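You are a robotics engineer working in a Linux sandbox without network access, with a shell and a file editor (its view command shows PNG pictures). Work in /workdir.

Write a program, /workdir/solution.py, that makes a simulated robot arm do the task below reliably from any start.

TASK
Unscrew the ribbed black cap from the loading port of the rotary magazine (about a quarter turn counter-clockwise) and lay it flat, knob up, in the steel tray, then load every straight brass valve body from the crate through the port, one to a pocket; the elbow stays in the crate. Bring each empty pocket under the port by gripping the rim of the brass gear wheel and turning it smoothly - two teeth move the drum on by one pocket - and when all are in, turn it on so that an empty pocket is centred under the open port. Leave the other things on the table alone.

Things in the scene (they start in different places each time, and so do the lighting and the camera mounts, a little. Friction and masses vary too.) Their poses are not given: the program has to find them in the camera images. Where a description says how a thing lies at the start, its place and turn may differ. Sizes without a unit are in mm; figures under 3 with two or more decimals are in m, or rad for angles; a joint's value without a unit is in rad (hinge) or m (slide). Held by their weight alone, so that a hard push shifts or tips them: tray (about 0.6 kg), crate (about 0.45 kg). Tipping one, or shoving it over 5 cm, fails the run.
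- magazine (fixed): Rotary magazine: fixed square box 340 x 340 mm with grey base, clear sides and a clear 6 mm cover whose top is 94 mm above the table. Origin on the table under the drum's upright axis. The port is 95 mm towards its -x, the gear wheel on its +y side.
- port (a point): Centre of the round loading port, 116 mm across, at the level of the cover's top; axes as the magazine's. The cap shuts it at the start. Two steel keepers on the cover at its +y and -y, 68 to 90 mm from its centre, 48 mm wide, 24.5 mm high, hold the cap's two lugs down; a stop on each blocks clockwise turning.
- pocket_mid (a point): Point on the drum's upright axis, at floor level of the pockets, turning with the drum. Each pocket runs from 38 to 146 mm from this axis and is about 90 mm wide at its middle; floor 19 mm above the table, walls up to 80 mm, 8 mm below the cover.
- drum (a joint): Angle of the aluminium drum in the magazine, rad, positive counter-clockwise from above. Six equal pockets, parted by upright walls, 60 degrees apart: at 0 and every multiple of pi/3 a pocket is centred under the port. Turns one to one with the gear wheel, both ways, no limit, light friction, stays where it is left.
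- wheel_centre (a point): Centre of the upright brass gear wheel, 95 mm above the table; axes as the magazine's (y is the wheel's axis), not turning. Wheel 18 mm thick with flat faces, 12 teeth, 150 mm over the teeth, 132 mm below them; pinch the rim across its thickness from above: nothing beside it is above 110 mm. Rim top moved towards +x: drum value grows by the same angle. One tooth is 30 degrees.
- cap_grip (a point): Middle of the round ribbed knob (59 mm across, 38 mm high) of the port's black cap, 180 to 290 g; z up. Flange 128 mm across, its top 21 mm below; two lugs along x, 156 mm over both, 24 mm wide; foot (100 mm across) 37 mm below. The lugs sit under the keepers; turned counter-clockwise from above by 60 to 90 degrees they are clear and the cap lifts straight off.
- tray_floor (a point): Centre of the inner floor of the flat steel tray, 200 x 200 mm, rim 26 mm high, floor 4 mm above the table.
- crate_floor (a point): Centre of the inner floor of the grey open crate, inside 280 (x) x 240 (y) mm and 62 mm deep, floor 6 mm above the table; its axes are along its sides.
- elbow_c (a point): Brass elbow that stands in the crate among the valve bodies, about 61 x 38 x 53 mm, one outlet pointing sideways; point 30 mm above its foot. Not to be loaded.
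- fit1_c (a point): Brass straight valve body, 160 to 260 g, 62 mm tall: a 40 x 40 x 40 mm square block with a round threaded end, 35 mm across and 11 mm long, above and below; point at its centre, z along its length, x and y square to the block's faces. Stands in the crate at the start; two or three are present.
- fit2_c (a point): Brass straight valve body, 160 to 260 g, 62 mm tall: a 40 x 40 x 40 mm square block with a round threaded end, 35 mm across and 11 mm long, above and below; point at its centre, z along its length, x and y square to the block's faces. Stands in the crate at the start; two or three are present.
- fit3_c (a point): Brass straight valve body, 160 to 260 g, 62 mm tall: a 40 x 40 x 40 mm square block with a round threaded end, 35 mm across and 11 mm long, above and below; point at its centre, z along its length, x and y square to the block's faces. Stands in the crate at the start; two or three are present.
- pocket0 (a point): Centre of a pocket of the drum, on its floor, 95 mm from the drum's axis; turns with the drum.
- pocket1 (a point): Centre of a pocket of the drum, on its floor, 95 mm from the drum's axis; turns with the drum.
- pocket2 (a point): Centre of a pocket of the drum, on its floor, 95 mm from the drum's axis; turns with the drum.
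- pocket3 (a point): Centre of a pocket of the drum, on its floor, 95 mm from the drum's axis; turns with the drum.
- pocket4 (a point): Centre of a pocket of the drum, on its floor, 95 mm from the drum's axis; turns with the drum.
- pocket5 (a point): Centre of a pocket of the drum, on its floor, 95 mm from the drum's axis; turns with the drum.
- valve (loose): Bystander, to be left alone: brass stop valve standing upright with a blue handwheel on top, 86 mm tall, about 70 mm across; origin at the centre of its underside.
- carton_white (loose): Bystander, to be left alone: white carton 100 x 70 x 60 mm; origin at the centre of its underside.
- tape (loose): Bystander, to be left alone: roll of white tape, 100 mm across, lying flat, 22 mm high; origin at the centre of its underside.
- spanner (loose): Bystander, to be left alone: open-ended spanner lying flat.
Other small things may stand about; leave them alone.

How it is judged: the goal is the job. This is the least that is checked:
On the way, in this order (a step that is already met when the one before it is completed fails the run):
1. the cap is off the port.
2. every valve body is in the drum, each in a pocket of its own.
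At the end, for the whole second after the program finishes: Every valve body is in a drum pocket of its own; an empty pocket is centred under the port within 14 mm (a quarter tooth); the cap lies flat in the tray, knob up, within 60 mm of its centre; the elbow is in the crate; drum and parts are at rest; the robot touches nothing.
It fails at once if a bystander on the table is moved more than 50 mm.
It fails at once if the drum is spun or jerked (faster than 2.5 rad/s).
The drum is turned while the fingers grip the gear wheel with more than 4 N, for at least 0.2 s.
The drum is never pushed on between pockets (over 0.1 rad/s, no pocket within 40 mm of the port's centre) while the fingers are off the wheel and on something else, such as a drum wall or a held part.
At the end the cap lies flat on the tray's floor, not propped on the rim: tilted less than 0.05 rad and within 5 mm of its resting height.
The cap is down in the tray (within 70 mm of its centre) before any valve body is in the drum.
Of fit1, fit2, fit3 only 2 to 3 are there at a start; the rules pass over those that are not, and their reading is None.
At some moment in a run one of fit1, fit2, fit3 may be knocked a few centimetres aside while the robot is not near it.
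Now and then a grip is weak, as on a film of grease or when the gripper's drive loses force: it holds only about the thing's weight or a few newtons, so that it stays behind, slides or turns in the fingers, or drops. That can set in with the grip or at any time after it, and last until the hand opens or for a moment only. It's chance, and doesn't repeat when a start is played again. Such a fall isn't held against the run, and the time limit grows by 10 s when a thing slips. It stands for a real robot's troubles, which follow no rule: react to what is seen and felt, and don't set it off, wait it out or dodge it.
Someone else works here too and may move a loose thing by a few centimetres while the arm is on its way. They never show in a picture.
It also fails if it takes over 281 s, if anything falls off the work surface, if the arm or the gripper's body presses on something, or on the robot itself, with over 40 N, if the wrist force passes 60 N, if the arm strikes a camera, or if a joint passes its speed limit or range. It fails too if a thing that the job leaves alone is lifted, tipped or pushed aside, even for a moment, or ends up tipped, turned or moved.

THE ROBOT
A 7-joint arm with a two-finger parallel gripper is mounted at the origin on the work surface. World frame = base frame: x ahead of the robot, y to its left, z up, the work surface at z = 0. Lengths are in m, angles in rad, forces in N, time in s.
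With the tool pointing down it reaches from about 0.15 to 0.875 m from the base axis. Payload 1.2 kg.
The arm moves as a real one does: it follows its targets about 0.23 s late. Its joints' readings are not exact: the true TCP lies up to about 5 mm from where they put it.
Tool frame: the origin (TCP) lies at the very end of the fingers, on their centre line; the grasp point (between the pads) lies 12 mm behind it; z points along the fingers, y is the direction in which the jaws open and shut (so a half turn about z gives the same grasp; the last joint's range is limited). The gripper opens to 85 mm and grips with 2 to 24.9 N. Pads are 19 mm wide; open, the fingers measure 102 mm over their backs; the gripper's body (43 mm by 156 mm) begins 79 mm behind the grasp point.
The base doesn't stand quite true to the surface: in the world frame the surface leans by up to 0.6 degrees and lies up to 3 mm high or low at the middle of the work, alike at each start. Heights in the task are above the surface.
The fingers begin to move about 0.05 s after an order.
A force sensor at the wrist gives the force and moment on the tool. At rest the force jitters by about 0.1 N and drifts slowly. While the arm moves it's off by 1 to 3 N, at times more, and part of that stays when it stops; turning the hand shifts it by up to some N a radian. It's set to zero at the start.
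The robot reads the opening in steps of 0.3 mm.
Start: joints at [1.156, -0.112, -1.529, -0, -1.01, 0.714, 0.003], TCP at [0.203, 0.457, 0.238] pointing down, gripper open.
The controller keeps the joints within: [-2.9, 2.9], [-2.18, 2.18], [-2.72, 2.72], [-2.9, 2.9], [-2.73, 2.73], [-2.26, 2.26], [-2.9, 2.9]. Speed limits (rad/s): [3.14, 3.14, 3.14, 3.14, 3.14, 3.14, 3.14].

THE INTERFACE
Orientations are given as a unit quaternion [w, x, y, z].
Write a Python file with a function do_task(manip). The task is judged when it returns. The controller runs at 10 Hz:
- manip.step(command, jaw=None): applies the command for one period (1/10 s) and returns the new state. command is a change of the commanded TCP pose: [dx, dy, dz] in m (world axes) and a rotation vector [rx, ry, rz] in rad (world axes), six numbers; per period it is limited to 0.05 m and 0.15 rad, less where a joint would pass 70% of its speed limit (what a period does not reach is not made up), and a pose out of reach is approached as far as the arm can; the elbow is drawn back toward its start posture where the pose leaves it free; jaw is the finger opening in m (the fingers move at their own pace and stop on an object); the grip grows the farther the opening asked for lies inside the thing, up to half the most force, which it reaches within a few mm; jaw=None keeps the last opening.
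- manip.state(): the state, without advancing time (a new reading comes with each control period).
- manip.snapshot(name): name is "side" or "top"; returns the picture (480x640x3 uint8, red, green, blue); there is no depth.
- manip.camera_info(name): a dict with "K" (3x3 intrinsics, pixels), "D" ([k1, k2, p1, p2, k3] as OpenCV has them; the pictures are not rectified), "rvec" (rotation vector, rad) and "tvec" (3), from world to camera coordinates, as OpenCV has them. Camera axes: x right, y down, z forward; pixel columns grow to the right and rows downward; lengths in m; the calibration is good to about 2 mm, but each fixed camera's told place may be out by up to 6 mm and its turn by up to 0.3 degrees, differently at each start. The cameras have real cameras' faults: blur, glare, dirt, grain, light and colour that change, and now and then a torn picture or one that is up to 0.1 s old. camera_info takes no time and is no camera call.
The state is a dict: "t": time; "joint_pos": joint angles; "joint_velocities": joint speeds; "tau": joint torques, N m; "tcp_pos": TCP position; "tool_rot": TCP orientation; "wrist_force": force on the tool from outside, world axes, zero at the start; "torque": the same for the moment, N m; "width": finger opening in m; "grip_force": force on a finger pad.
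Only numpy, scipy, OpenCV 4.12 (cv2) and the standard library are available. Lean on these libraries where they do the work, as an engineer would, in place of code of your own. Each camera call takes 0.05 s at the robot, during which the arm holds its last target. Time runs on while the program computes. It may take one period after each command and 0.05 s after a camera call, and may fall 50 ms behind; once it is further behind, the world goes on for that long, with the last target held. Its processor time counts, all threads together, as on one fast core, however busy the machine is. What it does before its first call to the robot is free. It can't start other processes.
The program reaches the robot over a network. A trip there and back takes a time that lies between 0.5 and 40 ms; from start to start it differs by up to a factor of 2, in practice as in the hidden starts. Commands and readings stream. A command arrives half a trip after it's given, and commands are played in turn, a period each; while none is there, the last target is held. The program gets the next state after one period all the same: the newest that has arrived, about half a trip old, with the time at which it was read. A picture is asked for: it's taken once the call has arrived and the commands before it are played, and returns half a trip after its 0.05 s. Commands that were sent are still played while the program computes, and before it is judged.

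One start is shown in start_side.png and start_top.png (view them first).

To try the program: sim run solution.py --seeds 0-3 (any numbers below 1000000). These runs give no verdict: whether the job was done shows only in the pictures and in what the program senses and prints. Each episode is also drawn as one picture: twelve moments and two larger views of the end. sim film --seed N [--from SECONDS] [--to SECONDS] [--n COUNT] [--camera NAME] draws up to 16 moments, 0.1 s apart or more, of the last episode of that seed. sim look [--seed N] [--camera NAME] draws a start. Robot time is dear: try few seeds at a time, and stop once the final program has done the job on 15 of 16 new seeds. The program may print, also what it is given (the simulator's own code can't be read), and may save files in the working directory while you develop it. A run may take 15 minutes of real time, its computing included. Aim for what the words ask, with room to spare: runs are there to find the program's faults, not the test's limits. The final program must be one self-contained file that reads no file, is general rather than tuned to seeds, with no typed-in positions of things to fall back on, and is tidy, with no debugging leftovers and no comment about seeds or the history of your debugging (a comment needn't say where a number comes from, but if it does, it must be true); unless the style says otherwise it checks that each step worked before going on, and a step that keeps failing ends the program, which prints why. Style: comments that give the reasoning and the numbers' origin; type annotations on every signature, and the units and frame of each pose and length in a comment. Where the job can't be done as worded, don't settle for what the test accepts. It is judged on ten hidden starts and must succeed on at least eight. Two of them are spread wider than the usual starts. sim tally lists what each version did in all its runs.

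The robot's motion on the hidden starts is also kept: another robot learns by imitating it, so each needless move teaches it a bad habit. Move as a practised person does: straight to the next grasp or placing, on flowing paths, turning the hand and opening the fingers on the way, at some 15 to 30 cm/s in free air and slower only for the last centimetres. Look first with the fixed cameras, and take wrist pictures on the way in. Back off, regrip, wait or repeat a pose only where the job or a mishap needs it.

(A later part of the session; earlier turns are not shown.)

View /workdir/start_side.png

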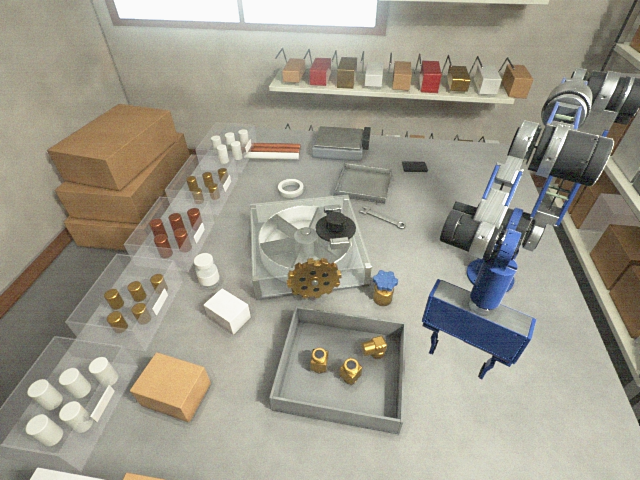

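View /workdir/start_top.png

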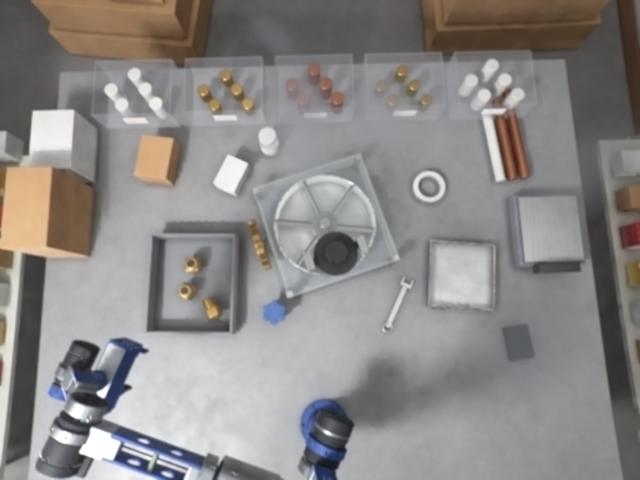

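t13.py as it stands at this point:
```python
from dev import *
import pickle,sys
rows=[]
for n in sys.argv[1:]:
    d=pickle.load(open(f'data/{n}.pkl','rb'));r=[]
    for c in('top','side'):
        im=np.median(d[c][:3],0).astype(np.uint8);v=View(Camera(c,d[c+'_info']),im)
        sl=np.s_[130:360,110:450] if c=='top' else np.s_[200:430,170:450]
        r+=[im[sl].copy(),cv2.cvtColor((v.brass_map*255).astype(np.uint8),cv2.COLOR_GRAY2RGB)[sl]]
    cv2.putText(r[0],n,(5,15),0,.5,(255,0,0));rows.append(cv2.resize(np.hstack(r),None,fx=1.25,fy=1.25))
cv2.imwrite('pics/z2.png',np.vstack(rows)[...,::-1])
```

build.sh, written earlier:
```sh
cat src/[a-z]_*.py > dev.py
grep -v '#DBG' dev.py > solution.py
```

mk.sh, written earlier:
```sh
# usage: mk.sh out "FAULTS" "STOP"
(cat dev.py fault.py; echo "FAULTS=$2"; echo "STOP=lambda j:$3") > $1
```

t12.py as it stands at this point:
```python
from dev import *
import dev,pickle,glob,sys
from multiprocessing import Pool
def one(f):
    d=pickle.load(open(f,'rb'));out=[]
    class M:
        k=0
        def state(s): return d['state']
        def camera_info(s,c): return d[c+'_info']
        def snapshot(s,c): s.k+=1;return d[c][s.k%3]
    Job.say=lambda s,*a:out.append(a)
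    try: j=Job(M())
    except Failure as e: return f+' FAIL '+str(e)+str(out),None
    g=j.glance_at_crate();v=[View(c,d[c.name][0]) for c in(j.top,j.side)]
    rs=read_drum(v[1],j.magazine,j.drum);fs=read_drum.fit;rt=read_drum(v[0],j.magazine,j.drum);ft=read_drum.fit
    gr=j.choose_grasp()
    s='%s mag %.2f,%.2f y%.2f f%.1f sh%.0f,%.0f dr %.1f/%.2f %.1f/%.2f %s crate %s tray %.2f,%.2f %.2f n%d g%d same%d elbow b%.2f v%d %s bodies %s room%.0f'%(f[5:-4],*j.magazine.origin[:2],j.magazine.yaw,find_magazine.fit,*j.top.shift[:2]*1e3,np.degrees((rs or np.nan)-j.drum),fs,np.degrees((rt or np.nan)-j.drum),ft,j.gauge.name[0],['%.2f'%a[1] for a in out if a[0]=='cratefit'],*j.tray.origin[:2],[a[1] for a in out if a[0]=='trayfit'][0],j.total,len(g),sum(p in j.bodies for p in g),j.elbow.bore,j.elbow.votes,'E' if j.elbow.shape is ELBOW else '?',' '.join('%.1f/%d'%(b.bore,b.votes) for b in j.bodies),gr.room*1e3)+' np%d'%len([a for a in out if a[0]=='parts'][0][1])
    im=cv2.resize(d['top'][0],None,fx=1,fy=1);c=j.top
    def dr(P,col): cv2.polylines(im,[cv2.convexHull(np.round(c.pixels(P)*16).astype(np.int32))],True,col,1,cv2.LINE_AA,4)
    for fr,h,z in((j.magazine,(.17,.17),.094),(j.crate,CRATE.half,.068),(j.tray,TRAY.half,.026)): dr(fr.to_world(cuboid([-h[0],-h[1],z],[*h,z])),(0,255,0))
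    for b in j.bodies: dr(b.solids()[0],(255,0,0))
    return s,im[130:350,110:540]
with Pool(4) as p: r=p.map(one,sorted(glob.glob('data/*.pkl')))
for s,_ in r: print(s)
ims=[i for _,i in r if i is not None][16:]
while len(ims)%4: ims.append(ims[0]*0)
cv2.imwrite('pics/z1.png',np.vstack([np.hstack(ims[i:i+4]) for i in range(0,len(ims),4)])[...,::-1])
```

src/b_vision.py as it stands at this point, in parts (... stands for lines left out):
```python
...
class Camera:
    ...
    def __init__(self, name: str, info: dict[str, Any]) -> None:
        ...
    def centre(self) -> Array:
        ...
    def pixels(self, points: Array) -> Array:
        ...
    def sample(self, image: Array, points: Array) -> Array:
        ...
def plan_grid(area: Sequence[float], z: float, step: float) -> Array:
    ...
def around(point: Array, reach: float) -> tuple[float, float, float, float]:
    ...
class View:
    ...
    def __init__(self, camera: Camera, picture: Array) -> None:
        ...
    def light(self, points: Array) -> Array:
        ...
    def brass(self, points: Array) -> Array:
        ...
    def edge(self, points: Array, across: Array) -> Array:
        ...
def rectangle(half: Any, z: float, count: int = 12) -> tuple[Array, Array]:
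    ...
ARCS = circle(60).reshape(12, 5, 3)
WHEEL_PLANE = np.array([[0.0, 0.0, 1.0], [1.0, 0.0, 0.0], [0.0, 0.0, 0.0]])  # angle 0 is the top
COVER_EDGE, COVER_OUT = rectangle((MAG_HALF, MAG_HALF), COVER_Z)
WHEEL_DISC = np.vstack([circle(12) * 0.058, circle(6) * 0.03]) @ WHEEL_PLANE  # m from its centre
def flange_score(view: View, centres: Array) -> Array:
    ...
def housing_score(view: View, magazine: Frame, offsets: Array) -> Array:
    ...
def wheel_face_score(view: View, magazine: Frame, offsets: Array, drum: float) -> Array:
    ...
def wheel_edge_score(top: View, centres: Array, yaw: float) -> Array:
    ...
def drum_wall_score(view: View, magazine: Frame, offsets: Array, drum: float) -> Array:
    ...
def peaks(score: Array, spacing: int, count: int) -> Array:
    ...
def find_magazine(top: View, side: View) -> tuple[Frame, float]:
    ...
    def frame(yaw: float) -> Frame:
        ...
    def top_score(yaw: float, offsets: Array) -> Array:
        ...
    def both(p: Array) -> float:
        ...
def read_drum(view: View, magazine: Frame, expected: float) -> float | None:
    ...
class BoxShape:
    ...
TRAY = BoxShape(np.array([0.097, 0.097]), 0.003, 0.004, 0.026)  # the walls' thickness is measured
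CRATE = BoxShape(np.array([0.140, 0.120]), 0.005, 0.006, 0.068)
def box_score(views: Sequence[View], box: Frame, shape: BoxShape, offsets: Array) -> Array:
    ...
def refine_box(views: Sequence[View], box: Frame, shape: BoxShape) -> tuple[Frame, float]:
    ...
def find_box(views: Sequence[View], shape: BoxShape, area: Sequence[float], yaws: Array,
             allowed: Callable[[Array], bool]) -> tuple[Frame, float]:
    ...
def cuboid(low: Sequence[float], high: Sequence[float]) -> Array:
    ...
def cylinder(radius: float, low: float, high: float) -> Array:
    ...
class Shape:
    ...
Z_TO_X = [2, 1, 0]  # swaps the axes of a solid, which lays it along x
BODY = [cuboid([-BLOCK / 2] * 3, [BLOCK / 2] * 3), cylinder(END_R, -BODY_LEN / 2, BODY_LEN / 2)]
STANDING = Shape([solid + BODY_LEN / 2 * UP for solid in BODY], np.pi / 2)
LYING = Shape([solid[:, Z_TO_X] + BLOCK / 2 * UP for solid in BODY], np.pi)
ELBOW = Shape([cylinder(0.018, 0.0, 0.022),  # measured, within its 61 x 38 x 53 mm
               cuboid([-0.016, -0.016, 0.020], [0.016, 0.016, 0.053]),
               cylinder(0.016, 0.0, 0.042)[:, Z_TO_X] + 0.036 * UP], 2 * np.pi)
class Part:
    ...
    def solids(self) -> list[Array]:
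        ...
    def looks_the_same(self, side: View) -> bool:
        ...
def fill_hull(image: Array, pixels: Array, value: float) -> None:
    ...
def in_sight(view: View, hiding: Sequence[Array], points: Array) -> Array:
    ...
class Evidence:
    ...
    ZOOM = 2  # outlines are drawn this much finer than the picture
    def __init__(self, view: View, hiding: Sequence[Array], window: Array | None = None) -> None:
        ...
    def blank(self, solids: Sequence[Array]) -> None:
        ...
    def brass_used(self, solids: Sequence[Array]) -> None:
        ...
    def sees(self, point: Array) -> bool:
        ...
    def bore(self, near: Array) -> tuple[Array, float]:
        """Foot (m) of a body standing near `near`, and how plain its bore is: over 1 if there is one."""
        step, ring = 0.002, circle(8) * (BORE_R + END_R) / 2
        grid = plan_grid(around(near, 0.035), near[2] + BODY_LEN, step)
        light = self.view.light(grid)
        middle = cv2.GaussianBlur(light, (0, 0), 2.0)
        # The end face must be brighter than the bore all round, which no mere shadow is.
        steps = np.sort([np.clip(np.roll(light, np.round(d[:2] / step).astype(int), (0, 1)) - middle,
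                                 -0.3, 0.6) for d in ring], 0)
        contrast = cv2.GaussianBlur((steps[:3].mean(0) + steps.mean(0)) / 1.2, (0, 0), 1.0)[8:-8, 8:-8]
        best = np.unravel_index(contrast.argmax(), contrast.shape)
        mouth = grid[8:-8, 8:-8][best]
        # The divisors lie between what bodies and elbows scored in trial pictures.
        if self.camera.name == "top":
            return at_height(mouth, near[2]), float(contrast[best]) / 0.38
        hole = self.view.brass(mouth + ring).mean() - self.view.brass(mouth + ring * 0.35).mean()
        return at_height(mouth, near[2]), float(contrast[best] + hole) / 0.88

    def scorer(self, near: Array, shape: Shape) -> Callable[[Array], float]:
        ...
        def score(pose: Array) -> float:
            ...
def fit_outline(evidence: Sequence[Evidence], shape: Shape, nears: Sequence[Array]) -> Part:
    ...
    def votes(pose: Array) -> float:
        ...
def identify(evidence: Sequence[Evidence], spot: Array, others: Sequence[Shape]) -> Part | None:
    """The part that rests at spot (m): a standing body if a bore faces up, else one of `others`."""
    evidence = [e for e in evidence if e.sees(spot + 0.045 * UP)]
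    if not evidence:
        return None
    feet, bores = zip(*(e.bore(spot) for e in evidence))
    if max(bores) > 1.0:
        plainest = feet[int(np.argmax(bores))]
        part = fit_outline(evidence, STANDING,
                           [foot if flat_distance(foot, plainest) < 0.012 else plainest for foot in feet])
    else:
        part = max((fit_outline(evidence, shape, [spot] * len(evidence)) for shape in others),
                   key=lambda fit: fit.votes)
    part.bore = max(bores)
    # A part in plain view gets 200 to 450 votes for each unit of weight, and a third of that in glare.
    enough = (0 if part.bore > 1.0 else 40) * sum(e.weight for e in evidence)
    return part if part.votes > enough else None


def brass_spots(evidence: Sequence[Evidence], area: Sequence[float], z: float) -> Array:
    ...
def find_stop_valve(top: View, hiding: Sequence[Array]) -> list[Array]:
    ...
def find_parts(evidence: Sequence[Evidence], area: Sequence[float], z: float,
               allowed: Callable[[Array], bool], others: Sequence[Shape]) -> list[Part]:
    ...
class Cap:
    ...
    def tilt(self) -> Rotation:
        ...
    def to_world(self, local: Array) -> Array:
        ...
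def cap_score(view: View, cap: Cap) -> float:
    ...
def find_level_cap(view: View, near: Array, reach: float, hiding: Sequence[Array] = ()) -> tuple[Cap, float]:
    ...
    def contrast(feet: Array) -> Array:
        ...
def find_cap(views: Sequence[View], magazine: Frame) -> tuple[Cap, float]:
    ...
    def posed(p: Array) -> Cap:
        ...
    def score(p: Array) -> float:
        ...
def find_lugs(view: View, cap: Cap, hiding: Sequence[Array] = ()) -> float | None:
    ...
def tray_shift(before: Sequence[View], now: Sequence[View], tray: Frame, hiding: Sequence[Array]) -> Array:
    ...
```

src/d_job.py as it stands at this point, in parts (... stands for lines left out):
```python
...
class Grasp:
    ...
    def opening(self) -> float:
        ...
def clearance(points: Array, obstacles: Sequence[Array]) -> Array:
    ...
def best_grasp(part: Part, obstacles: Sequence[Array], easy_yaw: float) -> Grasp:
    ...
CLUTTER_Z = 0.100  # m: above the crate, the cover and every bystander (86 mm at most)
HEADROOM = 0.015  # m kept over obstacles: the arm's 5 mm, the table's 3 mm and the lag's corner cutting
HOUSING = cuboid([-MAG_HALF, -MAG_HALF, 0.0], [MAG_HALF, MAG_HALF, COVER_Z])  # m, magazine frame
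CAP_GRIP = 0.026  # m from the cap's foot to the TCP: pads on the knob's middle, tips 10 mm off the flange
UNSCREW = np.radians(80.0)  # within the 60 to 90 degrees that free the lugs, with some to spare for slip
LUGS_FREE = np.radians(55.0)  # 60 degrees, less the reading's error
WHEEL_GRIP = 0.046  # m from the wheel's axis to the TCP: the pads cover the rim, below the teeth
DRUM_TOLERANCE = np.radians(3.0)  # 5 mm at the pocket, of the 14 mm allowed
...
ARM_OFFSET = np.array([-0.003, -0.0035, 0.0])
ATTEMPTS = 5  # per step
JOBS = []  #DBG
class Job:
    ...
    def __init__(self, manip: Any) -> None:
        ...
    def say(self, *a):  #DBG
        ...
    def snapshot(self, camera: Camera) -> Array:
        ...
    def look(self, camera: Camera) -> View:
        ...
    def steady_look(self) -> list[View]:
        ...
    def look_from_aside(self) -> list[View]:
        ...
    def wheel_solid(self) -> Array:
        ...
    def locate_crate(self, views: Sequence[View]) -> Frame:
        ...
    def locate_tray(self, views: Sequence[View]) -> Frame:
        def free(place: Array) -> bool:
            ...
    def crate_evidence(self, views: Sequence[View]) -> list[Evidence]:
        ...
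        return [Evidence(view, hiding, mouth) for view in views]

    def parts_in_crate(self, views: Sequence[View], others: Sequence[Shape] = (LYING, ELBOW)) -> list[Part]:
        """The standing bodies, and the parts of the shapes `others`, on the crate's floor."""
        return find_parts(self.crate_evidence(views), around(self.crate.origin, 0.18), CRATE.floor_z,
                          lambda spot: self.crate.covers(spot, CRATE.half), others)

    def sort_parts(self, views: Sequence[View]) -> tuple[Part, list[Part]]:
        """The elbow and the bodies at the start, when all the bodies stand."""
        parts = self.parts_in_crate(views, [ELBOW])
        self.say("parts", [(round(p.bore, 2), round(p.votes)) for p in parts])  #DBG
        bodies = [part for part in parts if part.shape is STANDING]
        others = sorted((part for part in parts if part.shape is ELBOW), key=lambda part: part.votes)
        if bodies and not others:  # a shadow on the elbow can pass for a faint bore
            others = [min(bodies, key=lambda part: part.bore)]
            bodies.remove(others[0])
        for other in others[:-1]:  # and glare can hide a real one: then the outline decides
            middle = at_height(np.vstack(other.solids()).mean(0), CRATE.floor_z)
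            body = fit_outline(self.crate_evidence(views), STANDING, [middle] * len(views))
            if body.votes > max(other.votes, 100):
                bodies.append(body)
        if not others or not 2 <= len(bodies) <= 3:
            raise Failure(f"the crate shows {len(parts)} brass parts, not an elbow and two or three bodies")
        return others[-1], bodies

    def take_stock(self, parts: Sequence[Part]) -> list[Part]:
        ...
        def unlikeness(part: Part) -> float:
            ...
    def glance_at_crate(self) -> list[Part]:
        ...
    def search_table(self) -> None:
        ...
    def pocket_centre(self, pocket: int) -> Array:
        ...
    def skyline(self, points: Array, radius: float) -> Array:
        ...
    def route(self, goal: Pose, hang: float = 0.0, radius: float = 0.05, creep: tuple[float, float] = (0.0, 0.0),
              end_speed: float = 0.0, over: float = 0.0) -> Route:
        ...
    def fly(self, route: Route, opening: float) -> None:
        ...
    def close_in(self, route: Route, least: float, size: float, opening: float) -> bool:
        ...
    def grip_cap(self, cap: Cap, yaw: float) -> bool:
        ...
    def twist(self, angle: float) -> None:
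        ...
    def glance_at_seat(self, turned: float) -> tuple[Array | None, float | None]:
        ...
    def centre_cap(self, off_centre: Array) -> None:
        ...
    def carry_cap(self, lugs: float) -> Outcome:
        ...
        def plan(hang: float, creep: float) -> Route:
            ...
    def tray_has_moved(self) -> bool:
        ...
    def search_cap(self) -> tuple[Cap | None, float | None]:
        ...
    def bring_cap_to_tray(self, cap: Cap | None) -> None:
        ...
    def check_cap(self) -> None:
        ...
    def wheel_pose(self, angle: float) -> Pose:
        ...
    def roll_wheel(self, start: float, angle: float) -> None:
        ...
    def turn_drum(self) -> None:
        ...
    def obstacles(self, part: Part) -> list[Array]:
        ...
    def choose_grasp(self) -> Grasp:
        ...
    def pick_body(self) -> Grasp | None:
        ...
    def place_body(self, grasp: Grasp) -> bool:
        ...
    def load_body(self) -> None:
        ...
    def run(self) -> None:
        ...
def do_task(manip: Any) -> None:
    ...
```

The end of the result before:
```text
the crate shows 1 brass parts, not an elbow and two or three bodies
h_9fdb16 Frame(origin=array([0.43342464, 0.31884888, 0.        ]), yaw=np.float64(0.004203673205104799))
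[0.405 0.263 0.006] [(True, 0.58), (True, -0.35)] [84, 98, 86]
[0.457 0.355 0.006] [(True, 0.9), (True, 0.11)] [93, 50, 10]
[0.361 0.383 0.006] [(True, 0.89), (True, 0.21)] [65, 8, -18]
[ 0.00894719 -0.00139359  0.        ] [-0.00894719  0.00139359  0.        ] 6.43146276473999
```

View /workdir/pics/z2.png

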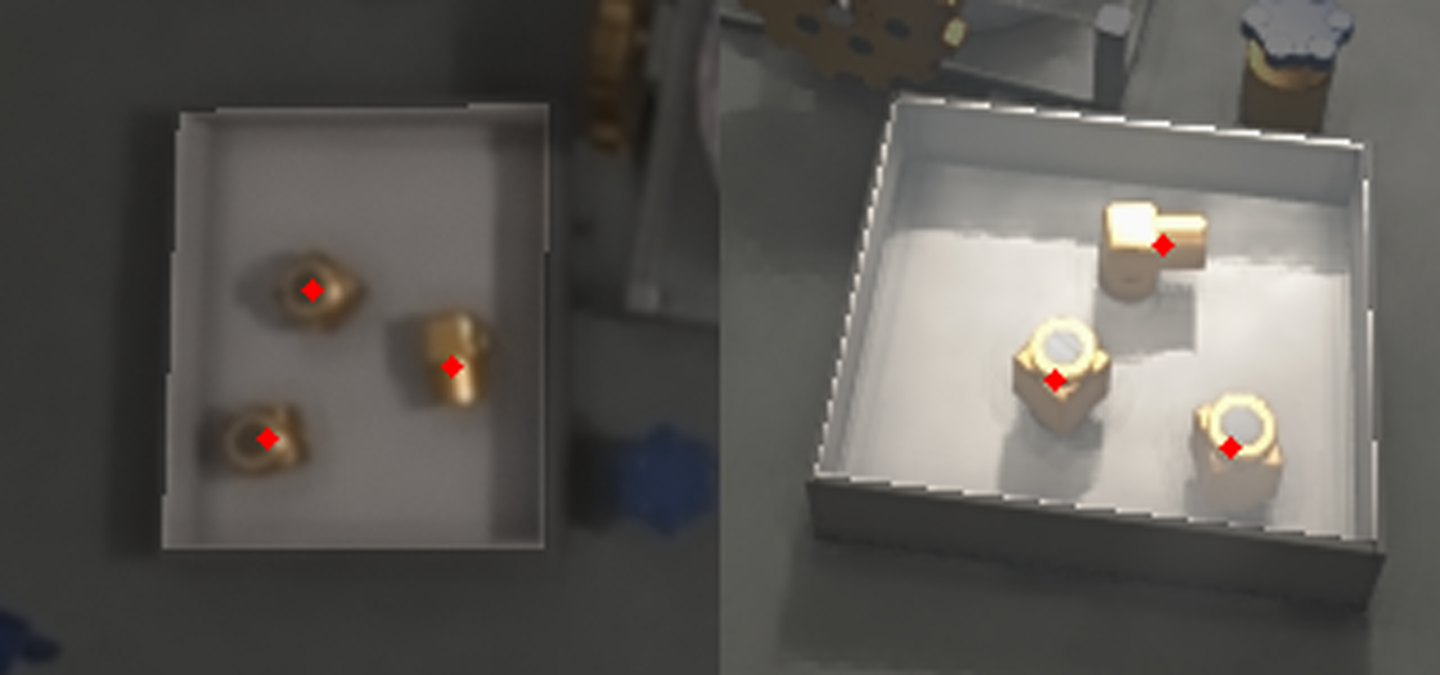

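```bash
cd /workdir && cat > t15.py <<'E'
from dev import *
import dev,pickle,glob,sys
from multiprocessing import Pool
def bore2(e,near,k):
    step, ring = 0.002, circle(8) * (BORE_R + END_R) / 2
    grid = plan_grid(around(near, 0.035), near[2] + BODY_LEN, step)
    light = e.view.light(grid)+k*e.view.brass(grid)
    middle = cv2.GaussianBlur(light, (0, 0), 2.0)
    steps = np.sort([np.clip(np.roll(light, np.round(d[:2] / step).astype(int), (0, 1)) - middle,-0.3, 0.6+k*.7) for d in ring], 0)
    contrast = cv2.GaussianBlur((steps[:3].mean(0) + steps.mean(0)) / 2, (0, 0), 1.0)[8:-8, 8:-8]
    best = np.unravel_index(contrast.argmax(), contrast.shape)
    return at_height(grid[8:-8, 8:-8][best],near[2]),float(contrast[best])
def one(f):
    d=pickle.load(open(f,'rb'));out=[]
    class M:
        k=0
        def state(s): return d['state']
        def camera_info(s,c): return d[c+'_info']
        def snapshot(s,c): s.k+=1;return d[c][s.k%3]
    Job.say=lambda s,*a:None
    try: Job(M())
    except Failure as e: pass
    j=JOBS[-1];v=j.steady_look();ev=j.crate_evidence(v)
    for s in brass_spots(ev,around(j.crate.origin,.18),CRATE.floor_z):
        if not j.crate.covers(s,CRATE.half): continue
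        if hasattr(j,'bodies'):
            p=min([j.elbow]+j.bodies,key=lambda p:flat_distance(p.frame.origin,s));body=p is not j.elbow
        else: body=s[1]>.3
        r=dict(f=f[5:-4],body=body,old=[e.bore(s)[1] for e in ev],top=[bore2(ev[0],s,k)[1] for k in (0,.5,1)],side=[bore2(ev[1],s,k)[1] for k in (0,.5,1,2)])
        foot=bore2(ev[1],s,1)[0]
        r['v']=[fit_outline(ev,STANDING,[foot]*2).votes,fit_outline(ev,ELBOW,[s]*2).votes,fit_outline(ev[1:],STANDING,[foot]).votes,fit_outline(ev[1:],ELBOW,[s]).votes]
        out.append(r)
    return out
with Pool(4) as p: R=sum(p.map(one,sorted(glob.glob('data/*.pkl'))),[])
B=[r for r in R if r['body']];E=[r for r in R if not r['body']]
def rep(n,f): print(n,'body',np.sort([f(r) for r in B])[[0,1,2,3,6,60]].round(2),'elbow',np.sort([f(r) for r in E])[[28,-5,-3,-2,-1]].round(2))
for k,n in(('old',2),('top',3),('side',4)):
    for i in range(n): rep(k+str(i),lambda r:r[k][i])
rep('v',lambda r:r['v'][0]-r['v'][1]);rep('vs',lambda r:r['v'][2]-r['v'][3])
print(len(B),len(E))
pickle.dump(R,open('R.pk','wb'))
E
python3 t15.py
```

```text
old0 body [0.15 0.4  0.45 0.57 0.59 1.13] elbow [0.4  0.63 0.66 0.95 1.2 ]
old1 body [-0.35 -0.33 -0.28 -0.26 -0.01  1.71] elbow [0.13 0.46 0.56 0.66 0.72]
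top0 body [0.04 0.09 0.1  0.13 0.13 0.26] elbow [0.09 0.14 0.15 0.22 0.27]
top1 body [0.04 0.1  0.1  0.12 0.13 0.26] elbow [0.02 0.1  0.11 0.13 0.13]
top2 body [0.08 0.09 0.1  0.11 0.13 0.25] elbow [0.01 0.11 0.12 0.13 0.13]
side0 body [0.04 0.05 0.05 0.07 0.13 0.31] elbow [0.1  0.18 0.22 0.22 0.27]
side1 body [0.03 0.06 0.07 0.08 0.16 0.7 ] elbow [0.08 0.19 0.22 0.22 0.25]
side2 body [0.01 0.07 0.13 0.15 0.28 1.08] elbow [0.12 0.23 0.27 0.27 0.29]
side3 body [0.   0.05 0.29 0.32 0.51 1.78] elbow [0.24 0.39 0.42 0.48 0.48]
v body [ 1.23  7.16  9.5  18.84 21.71 57.04] elbow [-83.88 -43.67 -31.98 -27.97 -17.4 ]
vs body [-64.73   1.52   2.12   5.76  11.84  43.85] elbow [-69.47 -43.24 -23.64 -23.02 -19.9 ]
137 56
```

```bash
cd /workdir && python3 -c "
import pickle,numpy as np
R=pickle.load(open('R.pk','rb'))
for r in sorted([r for r in R if r['body']],key=lambda r:r['side'][2])[:16]: print(r['f'],*[np.round(r[k],2) for k in ('old','top','side')],np.round(r['v']))
print()
for r in sorted([r for r in R if not r['body']],key=lambda r:-r['side'][2])[:6]: print(r['f'],*[np.round(r[k],2) for k in ('old','top','side')],np.round(r['v']))
"; python3 t13.py h_3de55d h_4711d5 h_5b72d8
```

View /workdir/pics/z2.png

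```text
h_0ea15a [ 0.15 -0.01] [0.04 0.04 0.08] [0.05 0.03 0.01 0.  ] [298. 210. 134. 199.]
g_15 [0.4  0.11] [0.09 0.1  0.13] [0.07 0.08 0.07 0.05] [321. 275. 291. 228.]
h_5b72d8 [ 1.54 -0.19] [0.35 0.35 0.35] [0.21 0.06 0.13 0.29] [118.  99.  44.  33.]
h_008c45 [ 1.41 -0.28] [0.32 0.32 0.32] [0.17 0.09 0.15 0.32] [129.  78.  63.  34.]
h_5b72d8 [ 1.65 -0.26] [0.38 0.38 0.38] [0.07 0.07 0.15 0.33] [135.  76.  62.  34.]
h_5b72d8 [ 1.38 -0.33] [0.31 0.31 0.32] [0.14 0.13 0.22 0.42] [224. 162. 144. 100.]
g_14 [ 1.38 -0.35] [0.32 0.31 0.31] [0.04 0.16 0.28 0.51] [161. 100.  97.  57.]
h_9fdb16 [0.9  0.11] [0.2  0.13 0.11] [0.16 0.23 0.41 0.77] [99. 50. 46.  5.]
h_b95298 [1.34 0.11] [0.3 0.3 0.3] [0.2  0.4  0.67 1.22] [303. 250. 235. 195.]
h_008c45 [1.46 1.08] [0.33 0.33 0.32] [0.2  0.46 0.71 1.2 ] [327. 212. 257. 163.]
h_9fdb16 [0.89 0.21] [0.2  0.17 0.13] [0.11 0.43 0.77 1.44] [ 64.   8.   2. -27.]
h_f986c4 [1.55 1.15] [0.35 0.35 0.35] [0.05 0.42 0.77 1.48] [290. 229. 224. 179.]
h_edf0f1 [0.59 1.35] [0.14 0.13 0.13] [0.16 0.49 0.83 1.47] [264. 203. 201. 162.]
g_14 [1.43 1.37] [0.33 0.32 0.31] [0.23 0.55 0.85 1.44] [291. 213. 231. 175.]
h_b95298 [1.41 0.03] [0.32 0.32 0.31] [0.25 0.55 0.87 1.52] [359. 268. 290. 214.]
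h_56c7af [0.58 1.36] [0.13 0.13 0.13] [0.13 0.51 0.89 1.65] [156. 147. 102. 101.]

h_5ba68b [0.23 0.18] [0.05 0.03 0.05] [0.22 0.25 0.29 0.37] [372. 491. 315. 418.]
h_370d0d [0.41 0.66] [0.09 0.07 0.06] [0.17 0.22 0.27 0.39] [400. 478. 333. 399.]
g_10 [ 0.41 -0.07] [0.09 0.03 0.05] [0.04 0.16 0.27 0.48] [346. 436. 276. 360.]
h_7a250f [0.38 0.72] [0.09 0.07 0.1 ] [0.18 0.22 0.26 0.35] [375. 450. 323. 366.]
g_9 [0.44 0.45] [0.1  0.1  0.12] [0.22 0.21 0.23 0.27] [276. 304. 215. 238.]
g_2 [0.15 0.52] [ 0.04 -0.02 -0.05] [0.18 0.18 0.22 0.4 ] [312. 392. 244. 314.]
```

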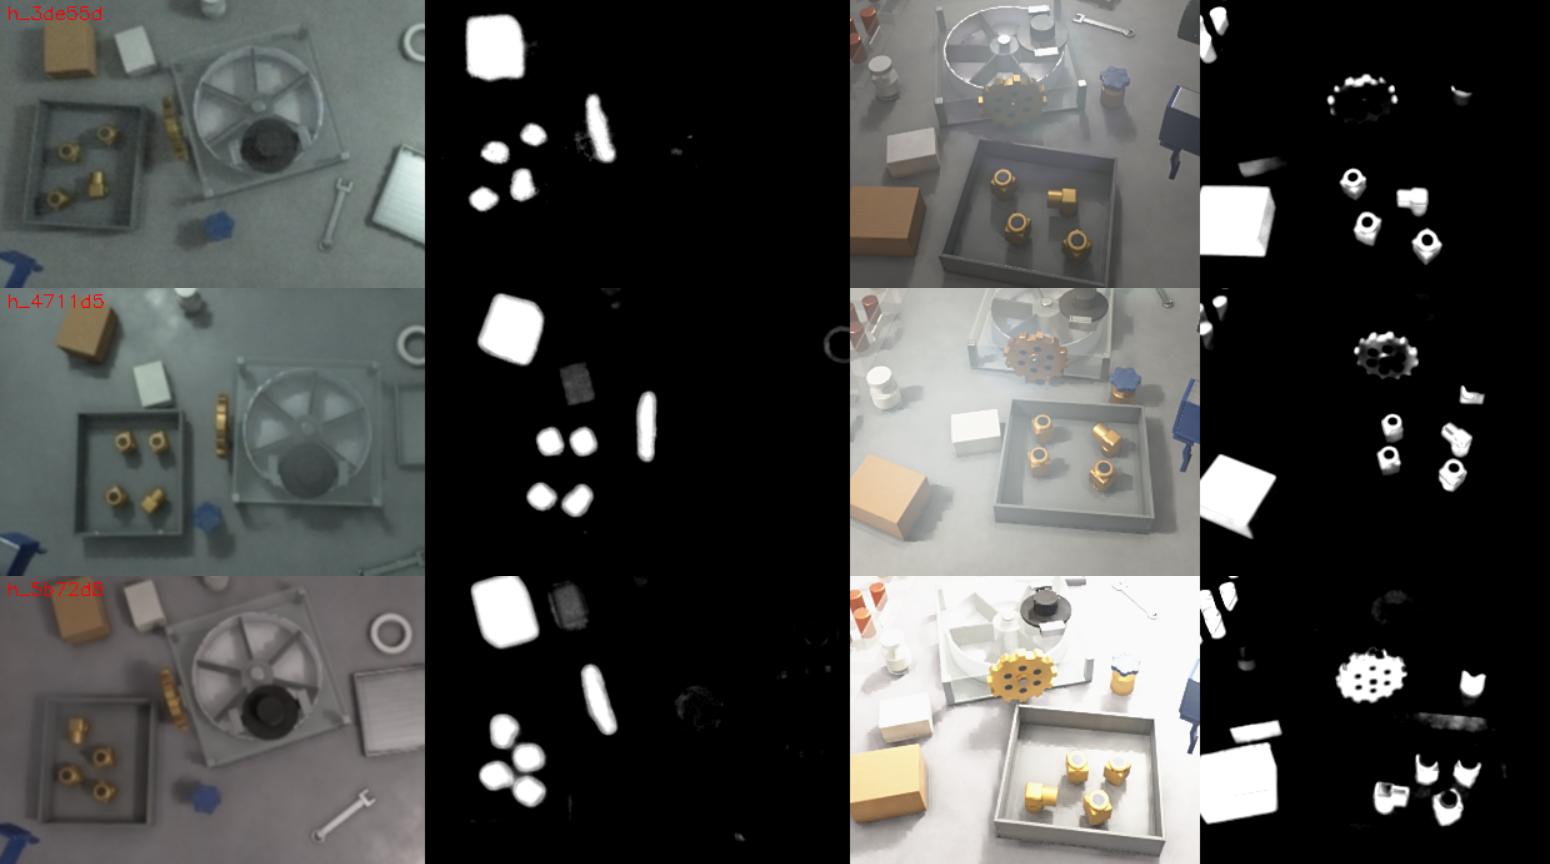

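```bash
cd /workdir && cat > e.py <<'E'
from ed import edit
edit('src/b_vision.py',
('''        light = self.view.light(grid)
        middle = cv2.GaussianBlur(light, (0, 0), 2.0)
        # The end face must be brighter than the bore all round, which no mere shadow is.
        steps = np.sort([np.clip(np.roll(light, np.round(d[:2] / step).astype(int), (0, 1)) - middle,
                                 -0.3, 0.6) for d in ring], 0)
        contrast = cv2.GaussianBlur((steps[:3].mean(0) + steps.mean(0)) / 1.2, (0, 0), 1.0)[8:-8, 8:-8]
        best = np.unravel_index(contrast.argmax(), contrast.shape)
        mouth = grid[8:-8, 8:-8][best]
        # The divisors lie between what bodies and elbows scored in trial pictures.
        if self.camera.name == "top":
            return at_height(mouth, near[2]), float(contrast[best]) / 0.38
        hole = self.view.brass(mouth + ring).mean() - self.view.brass(mouth + ring * 0.35).mean()
        return at_height(mouth, near[2]), float(contrast[best] + hole) / 0.88
''','''        shine = self.view.light(grid) + self.view.brass(grid)
        middle = cv2.GaussianBlur(shine, (0, 0), 2.0)
        # The end face must be brighter or yellower than the bore all round, which no mere shadow is.
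        steps = np.sort([np.clip(np.roll(shine, np.round(d[:2] / step).astype(int), (0, 1)) - middle,
                                 -0.3, 1.3) for d in ring], 0)
        contrast = cv2.GaussianBlur((steps[:3].mean(0) + steps.mean(0)) / 2, (0, 0), 1.0)[8:-8, 8:-8]
        best = np.unravel_index(contrast.argmax(), contrast.shape)
        # In trial pictures the elbow scored up to 0.13 from the top and 0.29 from the side.
        plain = 0.21 if self.camera.name == "top" else 0.40
        return at_height(grid[8:-8, 8:-8][best], near[2]), float(contrast[best]) / plain
'''),
('(0 if part.bore > 1.0 else 40)','(0 if part.bore > 1.0 else 30)'))
edit('src/d_job.py',
('        parts = self.parts_in_crate(views, [ELBOW])','        return others[-1], bodies\n',
'''        parts = self.parts_in_crate(views, [STANDING, ELBOW])  # where glare hides a bore, the outline decides
        self.say("parts", [(round(p.bore, 2), round(p.votes)) for p in parts])  #DBG
        if not 3 <= len(parts) <= 4:
            raise Failure(f"the crate shows {len(parts)} brass parts, not an elbow and two or three bodies")
        elbow = min(parts, key=lambda part: (part.shape is not ELBOW, part.bore))
        bodies = [part for part in parts if part is not elbow]
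        for i, body in enumerate(bodies):
            if body.shape is ELBOW:  # there is only one
                middle = at_height(np.vstack(body.solids()).mean(0), CRATE.floor_z)
                bodies[i] = fit_outline(self.crate_evidence(views), STANDING, [middle] * len(views))
        return elbow, bodies
'''))
E
cat ed.py; python3 e.py; sh build.sh; grep -n "def sort_parts" -A18 src/d_job.py; python3 t12.py | sed 's/mag.*tray//' | cut -c1-200
```

```text
def edit(p,*pairs):
    s=open(p).read()
    for pr in pairs:
        if len(pr)==2:
            assert s.count(pr[0])==1,(s.count(pr[0]),pr[0]);s=s.replace(*pr)
        else:
            a=s.index(pr[0]);b=s.index(pr[1],a) if pr[1] else len(s);s=s[:a]+pr[2]+s[b:]
    open(p,'w').write(s)
167:    def sort_parts(self, views: Sequence[View]) -> tuple[Part, list[Part]]:
168-        """The elbow and the bodies at the start, when all the bodies stand."""
169-        parts = self.parts_in_crate(views, [STANDING, ELBOW])  # where glare hides a bore, the outline decides
170-        self.say("parts", [(round(p.bore, 2), round(p.votes)) for p in parts])  #DBG
171-        if not 3 <= len(parts) <= 4:
172-            raise Failure(f"the crate shows {len(parts)} brass parts, not an elbow and two or three bodies")
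173-        elbow = min(parts, key=lambda part: (part.shape is not ELBOW, part.bore))
174-        bodies = [part for part in parts if part is not elbow]
175-        for i, body in enumerate(bodies):
176-            if body.shape is ELBOW:  # there is only one
177-                middle = at_height(np.vstack(body.solids()).mean(0), CRATE.floor_z)
178-                bodies[i] = fit_outline(self.crate_evidence(views), STANDING, [middle] * len(views))
179-        return elbow, bodies
180-        return others[-1], bodies
181-
182-    def take_stock(self, parts: Sequence[Part]) -> list[Part]:
183-        """Note which of the parts in the crate is the elbow, and return the rest."""
184-        def unlikeness(part: Part) -> float:
185-            return flat_distance(part.frame.origin, self.elbow.frame.origin) + 0.02 * (part.shape is not ELBOW)
g_0  0.47,-0.43 0.68 n3 g3 same3 elbow b0.29 v434 E bodies 2.6/263 2.5/312 2.6/282 room28 np4
g_1  0.41,-0.37 0.78 n3 g3 same3 elbow b0.27 v598 E bodies 2.8/328 2.7/345 2.8/372 room42 np4
g_10  0.55,-0.38 0.62 n2 g2 same2 elbow b0.67 v436 E bodies 2.6/300 2.5/304 room45 np3
g_11  0.52,-0.42 0.60 n3 g3 same3 elbow b0.33 v388 E bodies 2.6/290 2.5/267 2.7/305 room34 np4
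g_12  0.48,-0.31 0.84 n2 g2 same2 elbow b0.23 v519 E bodies 2.7/355 2.8/359 room27 np3
g_13  0.51,-0.41 0.75 n3 g3 same3 elbow b0.09 v391 E bodies 2.8/326 2.9/295 2.9/313 room29 np4
g_14  0.42,-0.37 0.80 n3 g3 same3 elbow b0.77 v250 E bodies 2.5/318 2.1/294 1.5/158 room37 np4
g_15  0.40,-0.45 0.81 n2 g2 same2 elbow b0.28 v397 E bodies 2.8/360 2.9/348 room26 np3
g_2  0.42,-0.36 0.81 n3 g3 same3 elbow b0.54 v392 E bodies 3.0/335 2.9/341 3.0/335 room54 np4
g_3  0.56,-0.45 0.89 n2 g2 same2 elbow b0.54 v521 E bodies 2.5/333 2.7/317 room33 np3
g_4  0.58,-0.44 0.71 n2 g2 same2 elbow b0.23 v388 E bodies 2.8/317 2.8/329 room25 np3
g_5  0.41,-0.40 0.84 n2 g2 same2 elbow b0.19 v470 E bodies 2.4/338 2.9/338 room35 np3
g_6  0.49,-0.41 0.59 n2 g2 same2 elbow b0.38 v543 E bodies 2.7/362 2.8/377 room24 np3
g_7  0.54,-0.45 0.69 n3 g3 same3 elbow b0.04 v462 E bodies 2.9/360 2.8/343 2.9/335 room29 np4
g_8  0.56,-0.42 0.65 n2 g2 same2 elbow b0.28 v457 E bodies 2.9/334 2.9/327 room32 np3
g_9  0.39,-0.46 0.70 n2 g2 same2 elbow b0.56 v304 E bodies 2.8/283 2.8/241 room52 np3
h_008c45  0.43,-0.34 0.84 n2 g2 same2 elbow b0.63 v231 E bodies 1.8/325 1.5/121 room36 np3
h_0ea15a  0.39,-0.36 0.71 n3 g3 same3 elbow b0.27 v495 E bodies 2.7/331 2.8/317 2.9/326 room42 np4
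h_2e32cb  0.45,-0.47 0.70 n2 g2 same2 elbow b0.30 v499 E bodies 2.9/352 2.8/313 room37 np3
h_2ff25c  0.53,-0.38 0.63 n3 g3 same3 elbow b0.29 v350 E bodies 2.8/355 2.8/359 2.8/356 room33 np4
h_370d0d  0.54,-0.36 0.75 n2 g2 same2 elbow b0.68 v479 E bodies 2.8/320 2.7/294 room31 np3
h_3de55d  0.37,-0.38 0.79 n3 g3 same3 elbow b0.46 v328 E bodies 2.6/161 2.4/74 2.8/131 room34 np4
h_40af11  0.49,-0.33 0.63 n3 g3 same3 elbow b0.38 v480 E bodies 2.8/334 2.9/301 2.9/362 room34 np4
h_4711d5  0.53,-0.42 0.66 n3 g3 same3 elbow b0.18 v358 E bodies 2.5/243 2.3/99 2.3/86 room24 np4
h_50d7fa  0.45,-0.39 0.84 n2 g2 same2 elbow b0.25 v485 E bodies 2.9/369 2.9/378 room40 np3
h_568a51  0.46,-0.44 0.82 n2 g2 same2 elbow b0.26 v532 E bodies 2.9/367 2.9/397 room37 np3
h_56c7af  0.40,-0.44 0.76 n3 g3 same3 elbow b0.47 v334 E bodies 2.3/256 2.2/158 2.4/166 room52 np4
h_5b36d1  0.55,-0.33 0.72 n2 g2 same2 elbow b0.18 v559 E bodies 2.8/348 2.9/317 room41 np3
h_5b72d8  0.53,-0.33 0.60 n3 g3 same3 elbow b0.39 v406 E bodies 1.7/121 1.5/226 1.8/137 room26 np4
h_5ba68b  0.56,-0.42 0.87 n2 g2 same2 elbow b0.72 v491 E bodies 2.6/330 2.6/316 room38 np3
h_641020  0.54,-0.45 0.62 n2 g2 same2 elbow b0.36 v419 E bodies 2.8/323 2.8/332 room29 np3
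h_6717f8  0.39,-0.38 0.65 n2 g2 same2 elbow b0.34 v425 E bodies 2.8/314 2.9/344 room54 np3
h_692b8b  0.44,-0.42 0.88 n3 g3 same3 elbow b0.22 v423 E bodies 2.6/300 2.6/301 2.8/323 room40 np4
h_721163  0.50,-0.47 0.79 n2 g2 same2 elbow b0.11 v406 E bodies 2.7/307 2.9/336 room25 np3
h_799dda  0.54,-0.40 0.77 n3 g3 same3 elbow b0.42 v536 E bodies 2.3/376 2.8/333 2.7/385 room32 np4
h_7a250f  0.55,-0.40 0.72 n3 g3 same3 elbow b0.66 v450 E bodies 2.6/319 2.6/312 2.7/324 room31 np4
h_7b5504  0.47,-0.44 0.80 n2 g2 same2 elbow b0.49 v466 E bodies 2.8/347 2.8/339 room35 np3
h_8590ac  0.40,-0.45 0.79 n3 g3 same3 elbow b0.31 v489 E bodies 2.8/302 2.7/292 2.7/319 room32 np4
h_866b66  0.45,-0.44 0.95 n2 g2 same2 elbow b0.30 v412 E bodies 2.8/321 2.8/341 room46 np3
h_8ab01d  0.46,-0.36 0.82 n2 g2 same2 elbow b0.50 v459 E bodies 2.8/354 2.9/347 room26 np3
h_963067  0.49,-0.45 0.81 n2 g2 same2 elbow b0.30 v418 E bodies 2.7/274 2.8/303 room32 np3
h_9fdb16  0.48,-0.44 0.86 n2 g2 same2 elbow b0.63 v99 E bodies 1.0/101 1.9/60 room27 np3
h_a7e2f2  0.57,-0.40 0.72 n3 g3 same3 elbow b0.16 v403 E bodies 2.7/285 2.7/301 2.7/300 room22 np4
h_b04e0b  0.52,-0.37 0.54 n2 g2 same2 elbow b0.21 v413 E bodies 2.9/338 2.9/373 room30 np3
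h_b95298  0.41,-0.33 0.80 n3 g3 same3 elbow b0.35 v434 E bodies 1.7/314 2.2/366 2.5/342 room48 np4
h_c6a6ae  0.43,-0.44 0.84 n2 g2 same2 elbow b0.37 v427 E bodies 2.5/283 2.7/305 room34 np3
h_c94824  0.39,-0.29 0.68 n3 g3 same3 elbow b0.21 v375 E bodies 2.4/309 2.5/296 2.3/278 room33 np4
h_d33b72  0.55,-0.46 0.82 n2 g2 same2 elbow b0.31 v397 E bodies 2.8/288 2.7/300 room44 np3
h_e875ce  0.38,-0.43 0.84 n2 g2 same2 elbow b0.38 v522 E bodies 2.8/337 2.9/326 room40 np3
h_edf0f1  0.60,-0.34 0.51 n3 g3 same3 elbow b0.46 v370 E bodies 2.1/264 2.7/310 2.7/301 room30 np4
h_f1ad3c  0.49,-0.32 0.82 n2 g2 same2 elbow b0.43 v475 E bodies 2.7/309 2.8/304 room34 np3
h_f6040e  0.58,-0.42 0.90 n2 g2 same2 elbow b0.34 v470 E bodies 2.9/319 2.8/288 room35 np3
h_f986c4  0.41,-0.41 0.63 n3 g3 same3 elbow b0.16 v486 E bodies 2.4/333 1.9/291 2.6/309 room34 np4
h_f9b82f  0.57,-0.43 0.68 n2 g2 same2 elbow b0.31 v483 E bodies 2.5/288 2.4/278 room27 np3
h_fc8e22  0.39,-0.47 0.88 n2 g2 same2 elbow b0.30 v462 E bodies 2.7/305 2.7/288 room44 np3
h_feb81b  0.42,-0.43 0.94 n2 g2 same2 elbow b0.35 v448 E bodies 2.9/285 2.8/307 room33 np3
```

```bash
cd /workdir && sed -i '/return others\[-1\], bodies/d' src/d_job.py && sh build.sh && sh mk.sh f1.py "[('toport',lambda j,p:p[2]>.10,3),('toport',lambda j,p:len(j.loaded)==1 and not j.crate.covers(p,CRATE.half+.03) and p[2]>.13,3)]" "False" && time sim run f1.py --seeds 11-12 2>&1 | cut -c1-230
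```

```text
seed 11: ran (79.38 s, 1.04 s of it while the program computed)
  peaks (forces smoothed over 0.04 s; joint_speed as a share of its limit): {'wrist_N': 35.92, 'joint_speed': 0.43}; upsets: ['fit3 knocked at 24.0 s']
  printed:
    0.7 cratefit 0.796
    0.8 trayfit 0.624
    0.8 parts [(0.35, 385), (2.56, 292), (2.55, 267), (2.67, 307)]
    0.8 mag [ 0.5642 -0.1151  0.    ] 0.199 -0.291 6.815 shift [-0.0071  0.002   0.    ] crate [0.4036 0.3302 0.    ] tray [ 0.5307 -0.4214  0.    ] 3
    5.2 grip 0.059 12.486
    7.2 seat [-0.0035 -0.0059  0.    ] 0.351 0.287 lugs 73.595 0.418
    7.2 centre [-0.0003  0.0026  0.1135] [-0.0041  0.0018  0.    ]
    9.4 tray [0. 0. 0.] (np.float32(4.159566), np.float32(4.159566), array([0, 0]))
    11.0 cap down Outcome.DONE 0.002
    15.2 grip 0.018 12.365
    15.2 offset -0.471
    16.5 drum -0.627 0.716
    16.7 cap check [-0.0027  0.002   0.004 ] 0.178
    16.8 seen 3
    16.8 grasp [0.4301 0.2965 0.006 ] 237.370 0.040 0.036 True
    18.4 last [(array([0., 0., 0.]), 0)] 3 3
    20.0 grip 0.041 12.180
    20.7 FAULT toport [0.4268 0.2958 0.1016]
    21.2 body down Outcome.LOST 0.138 0.034
    21.5 seen 2
    23.2 grasp [0.3717 0.3648 0.006 ] 231.644 0.040 0.045 True
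    24.8 last [(array([0., 0., 0.]), 0)] 2 3
    26.4 grip 0.041 12.160
    30.6 body down Outcome.CONTACT 0.001 0.041
    33.8 grip 0.018 12.398
    33.8 offset -0.057
    36.0 mid 23.815 0.662
    36.0 drum 59.333 0.677
    36.3 seen 1
    39.0 grasp [0.3366 0.2586 0.006 ] 189.645 0.040 0.021 True
    40.3 last [(array([0., 0., 0.]), 0)] 2 2
    41.8 grip 0.041 12.212
    43.2 FAULT toport [0.3654 0.1653 0.1963]
    43.7 body down Outcome.LOST 0.170 0.034
    44.0 seen 1
    45.6 valve [array([0.34 , 0.135, 0.043]), array([ 0.845, -0.67 ,  0.043]), array([0.845, 0.485, 0.043])]
    45.6 strays [(array([0.4408, 0.0825, 0.    ]), 324, False), (array([0.7738, 0.4315, 0.    ]), 664, False)]
    45.6 grasp [0.7738 0.4315 0.    ] 150.638 0.040 0.018 False
    49.4 seen 0
    53.1 valve [array([0.34 , 0.13 , 0.043]), array([ 0.845, -0.67 ,  0.043]), array([0.845, 0.485, 0.043])]
    53.1 strays [(array([0.4412, 0.0809, 0.    ]), 325, False), (array([0.777 , 0.4333, 0.    ]), 741, False)]
    53.1 grasp [0.777  0.4333 0.    ] 190.580 0.040 0.028 False
    56.6 seen 0
    60.3 valve [array([0.34 , 0.13 , 0.043]), array([ 0.845, -0.67 ,  0.043]), array([0.845, 0.485, 0.043])]
    60.3 strays [(array([0.4411, 0.0823, 0.    ]), 309, False), (array([0.7709, 0.4275, 0.    ]), 690, False)]
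    60.3 grasp [0.7709 0.4275 0.    ] 171.322 0.040 0.026 False
    63.8 seen 0
    67.4 valve [array([0.34 , 0.13 , 0.043]), array([ 0.845, -0.67 ,  0.043]), array([0.845, 0.485, 0.043])]
    67.4 strays [(array([0.4419, 0.0817, 0.    ]), 316, False), (array([0.7738, 0.4315, 0.    ]), 664, False)]
    67.4 grasp [0.7738 0.4315 0.    ] 150.638 0.040 0.018 False
    70.9 seen 0
    74.5 valve [array([0.34 , 0.13 , 0.043]), array([ 0.845, -0.67 ,  0.043]), array([0.845, 0.485, 0.043])]
    74.5 strays [(array([0.4412, 0.0809, 0.    ]), 324, False), (array([0.7709, 0.4275, 0.    ]), 691, False)]
    74.5 grasp [0.7709 0.4275 0.    ] 171.322 0.040 0.026 False
    stopped: a valve body could not be found or brought into the drum
    log 3f037
seed 12: ran (78.98 s, 1.12 s of it while the program computed)
  peaks (forces smoothed over 0.04 s; joint_speed as a share of its limit): {'wrist_N': 28.06, 'joint_speed': 0.47}; upsets: ['fit2 knocked at 15.7 s']
  printed:
    0.7 cratefit 0.924
    0.8 cratefit 0.358
    0.9 trayfit 0.830
    0.9 parts [(0.29, 522), (2.74, 353), (2.84, 359)]
    0.9 mag [0.5484 0.0605 0.    ] 0.337 -0.371 7.048 shift [-0.0004  0.0014  0.    ] crate [0.4754 0.444  0.    ] tray [ 0.4836 -0.3079  0.    ] 2
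    5.2 grip 0.059 12.450
    7.2 seat [0.003  0.0028 0.    ] 0.186 0.190 lugs None 0.075
    7.2 centre [-0.0054 -0.0066  0.1135] [-0.0023 -0.0055  0.    ]
    7.9 snag [ -0.3231   1.5929 -12.8361] [-0.6544 -0.258  -0.0274]
    10.3 tray [0. 0. 0.] (np.float32(8.312407), np.float32(8.312407), array([0, 0]))
    11.8 cap down Outcome.DONE 0.004
    16.1 grip 0.018 12.411
    16.1 offset -5.430
    17.5 drum -0.388 0.822
    17.8 cap check [0.0022 0.0047 0.004 ] 0.301
    17.8 seen 2
    17.8 grasp [0.4958 0.486  0.006 ] 176.955 0.040 0.036 True
    19.5 last [(array([0., 0., 0.]), 0)] 2 2
    21.1 grip 0.041 12.090
    21.9 FAULT toport [0.4944 0.4805 0.1205]
    22.4 body down Outcome.LOST 0.151 0.035
    22.6 seen 1
    24.8 grasp [0.5926 0.3982 0.006 ] 199.667 0.040 0.007 True
    26.9 last [(array([0., 0., 0.]), 0)] 2 2
    28.3 grip 0.040 12.430
    32.2 body down Outcome.CONTACT 0.001 0.040
    35.5 grip 0.018 12.384
    35.5 offset -5.597
    37.7 mid 23.826 0.781
    37.7 drum 59.706 0.795
    38.0 seen 1
    38.0 grasp [0.414  0.4853 0.006 ] 297.456 0.035 -0.009 False
    40.4 last [(array([0., 0., 0.]), 0)] 1 1
    42.0 grip 0.038 12.451
    43.8 FAULT toport [0.4313 0.2889 0.2   ]
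    44.3 body down Outcome.LOST 0.171 0.032
    44.6 seen 0
    46.2 valve [array([ 0.845, -0.66 ,  0.043]), array([0.845, 0.425, 0.043]), array([ 0.845, -0.525,  0.043])]
    46.2 strays [(array([0.4513, 0.269 , 0.    ]), 244, True), (array([0.7501, 0.422 , 0.    ]), 536, False), (array([0.2848, 0.1327, 0.    ]), 143, False), (array([0.7719, 0.4899, 0.    ]), 108, False)]
    46.2 grasp [0.7501 0.422  0.    ] 192.708 0.040 0.045 False
    49.6 seen 0
    53.2 valve [array([ 0.845, -0.66 ,  0.043]), array([0.845, 0.43 , 0.043]), array([ 0.845, -0.525,  0.043])]
    53.2 strays [(array([0.4509, 0.2699, 0.    ]), 242, True), (array([0.7567, 0.4213, 0.    ]), 536, False), (array([0.2848, 0.1327, 0.    ]), 142, False), (array([0.7791, 0.4854, 0.    ]), 109, False)]
    53.2 grasp [0.7567 0.4213 0.    ] 189.631 0.040 0.041 False
    56.6 seen 0
    60.2 valve [array([ 0.845, -0.66 ,  0.043]), array([0.845, 0.425, 0.043]), array([ 0.845, -0.525,  0.043])]
    60.2 strays [(array([0.4512, 0.2694, 0.    ]), 241, True), (array([0.7589, 0.3949, 0.    ]), 543, False), (array([0.2848, 0.1327, 0.    ]), 142, False), (array([0.7638, 0.4772, 0.    ]), 109, False)]
    60.2 grasp [0.7589 0.3949 0.    ] 244.811 0.040 0.025 False
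    63.6 seen 0
    67.2 valve [array([ 0.845, -0.66 ,  0.043]), array([0.845, 0.43 , 0.043]), array([ 0.845, -0.525,  0.043])]
    67.2 strays [(array([0.4509, 0.2699, 0.    ]), 243, True), (array([0.7567, 0.4213, 0.    ]), 536, False), (array([0.2854, 0.1351, 0.    ]), 142, False), (array([0.7791, 0.4854, 0.    ]), 109, False)]
    67.2 grasp [0.7567 0.4213 0.    ] 189.631 0.040 0.041 False
    70.6 seen 0
    74.2 valve [array([ 0.845, -0.66 ,  0.043]), array([0.845, 0.425, 0.043]), array([ 0.845, -0.525,  0.043])]
    74.2 strays [(array([0.4509, 0.2699, 0.    ]), 242, True), (array([0.7589, 0.3949, 0.    ]), 543, False), (array([0.2848, 0.1327, 0.    ]), 142, False), (array([0.7719, 0.4899, 0.    ]), 108, False)]
    74.2 grasp [0.7589 0.3949 0.    ] 244.811 0.040 0.025 False
    stopped: a valve body could not be found or brought into the drum
    log 62406
seed 11 drawn, picture: /workdir/pics/film_69_11.png
seed 12 drawn, picture: /workdir/pics/film_69_12.png
2 run

real	7m16.817s
user	0m0.072s
sys	0m0.016s
```

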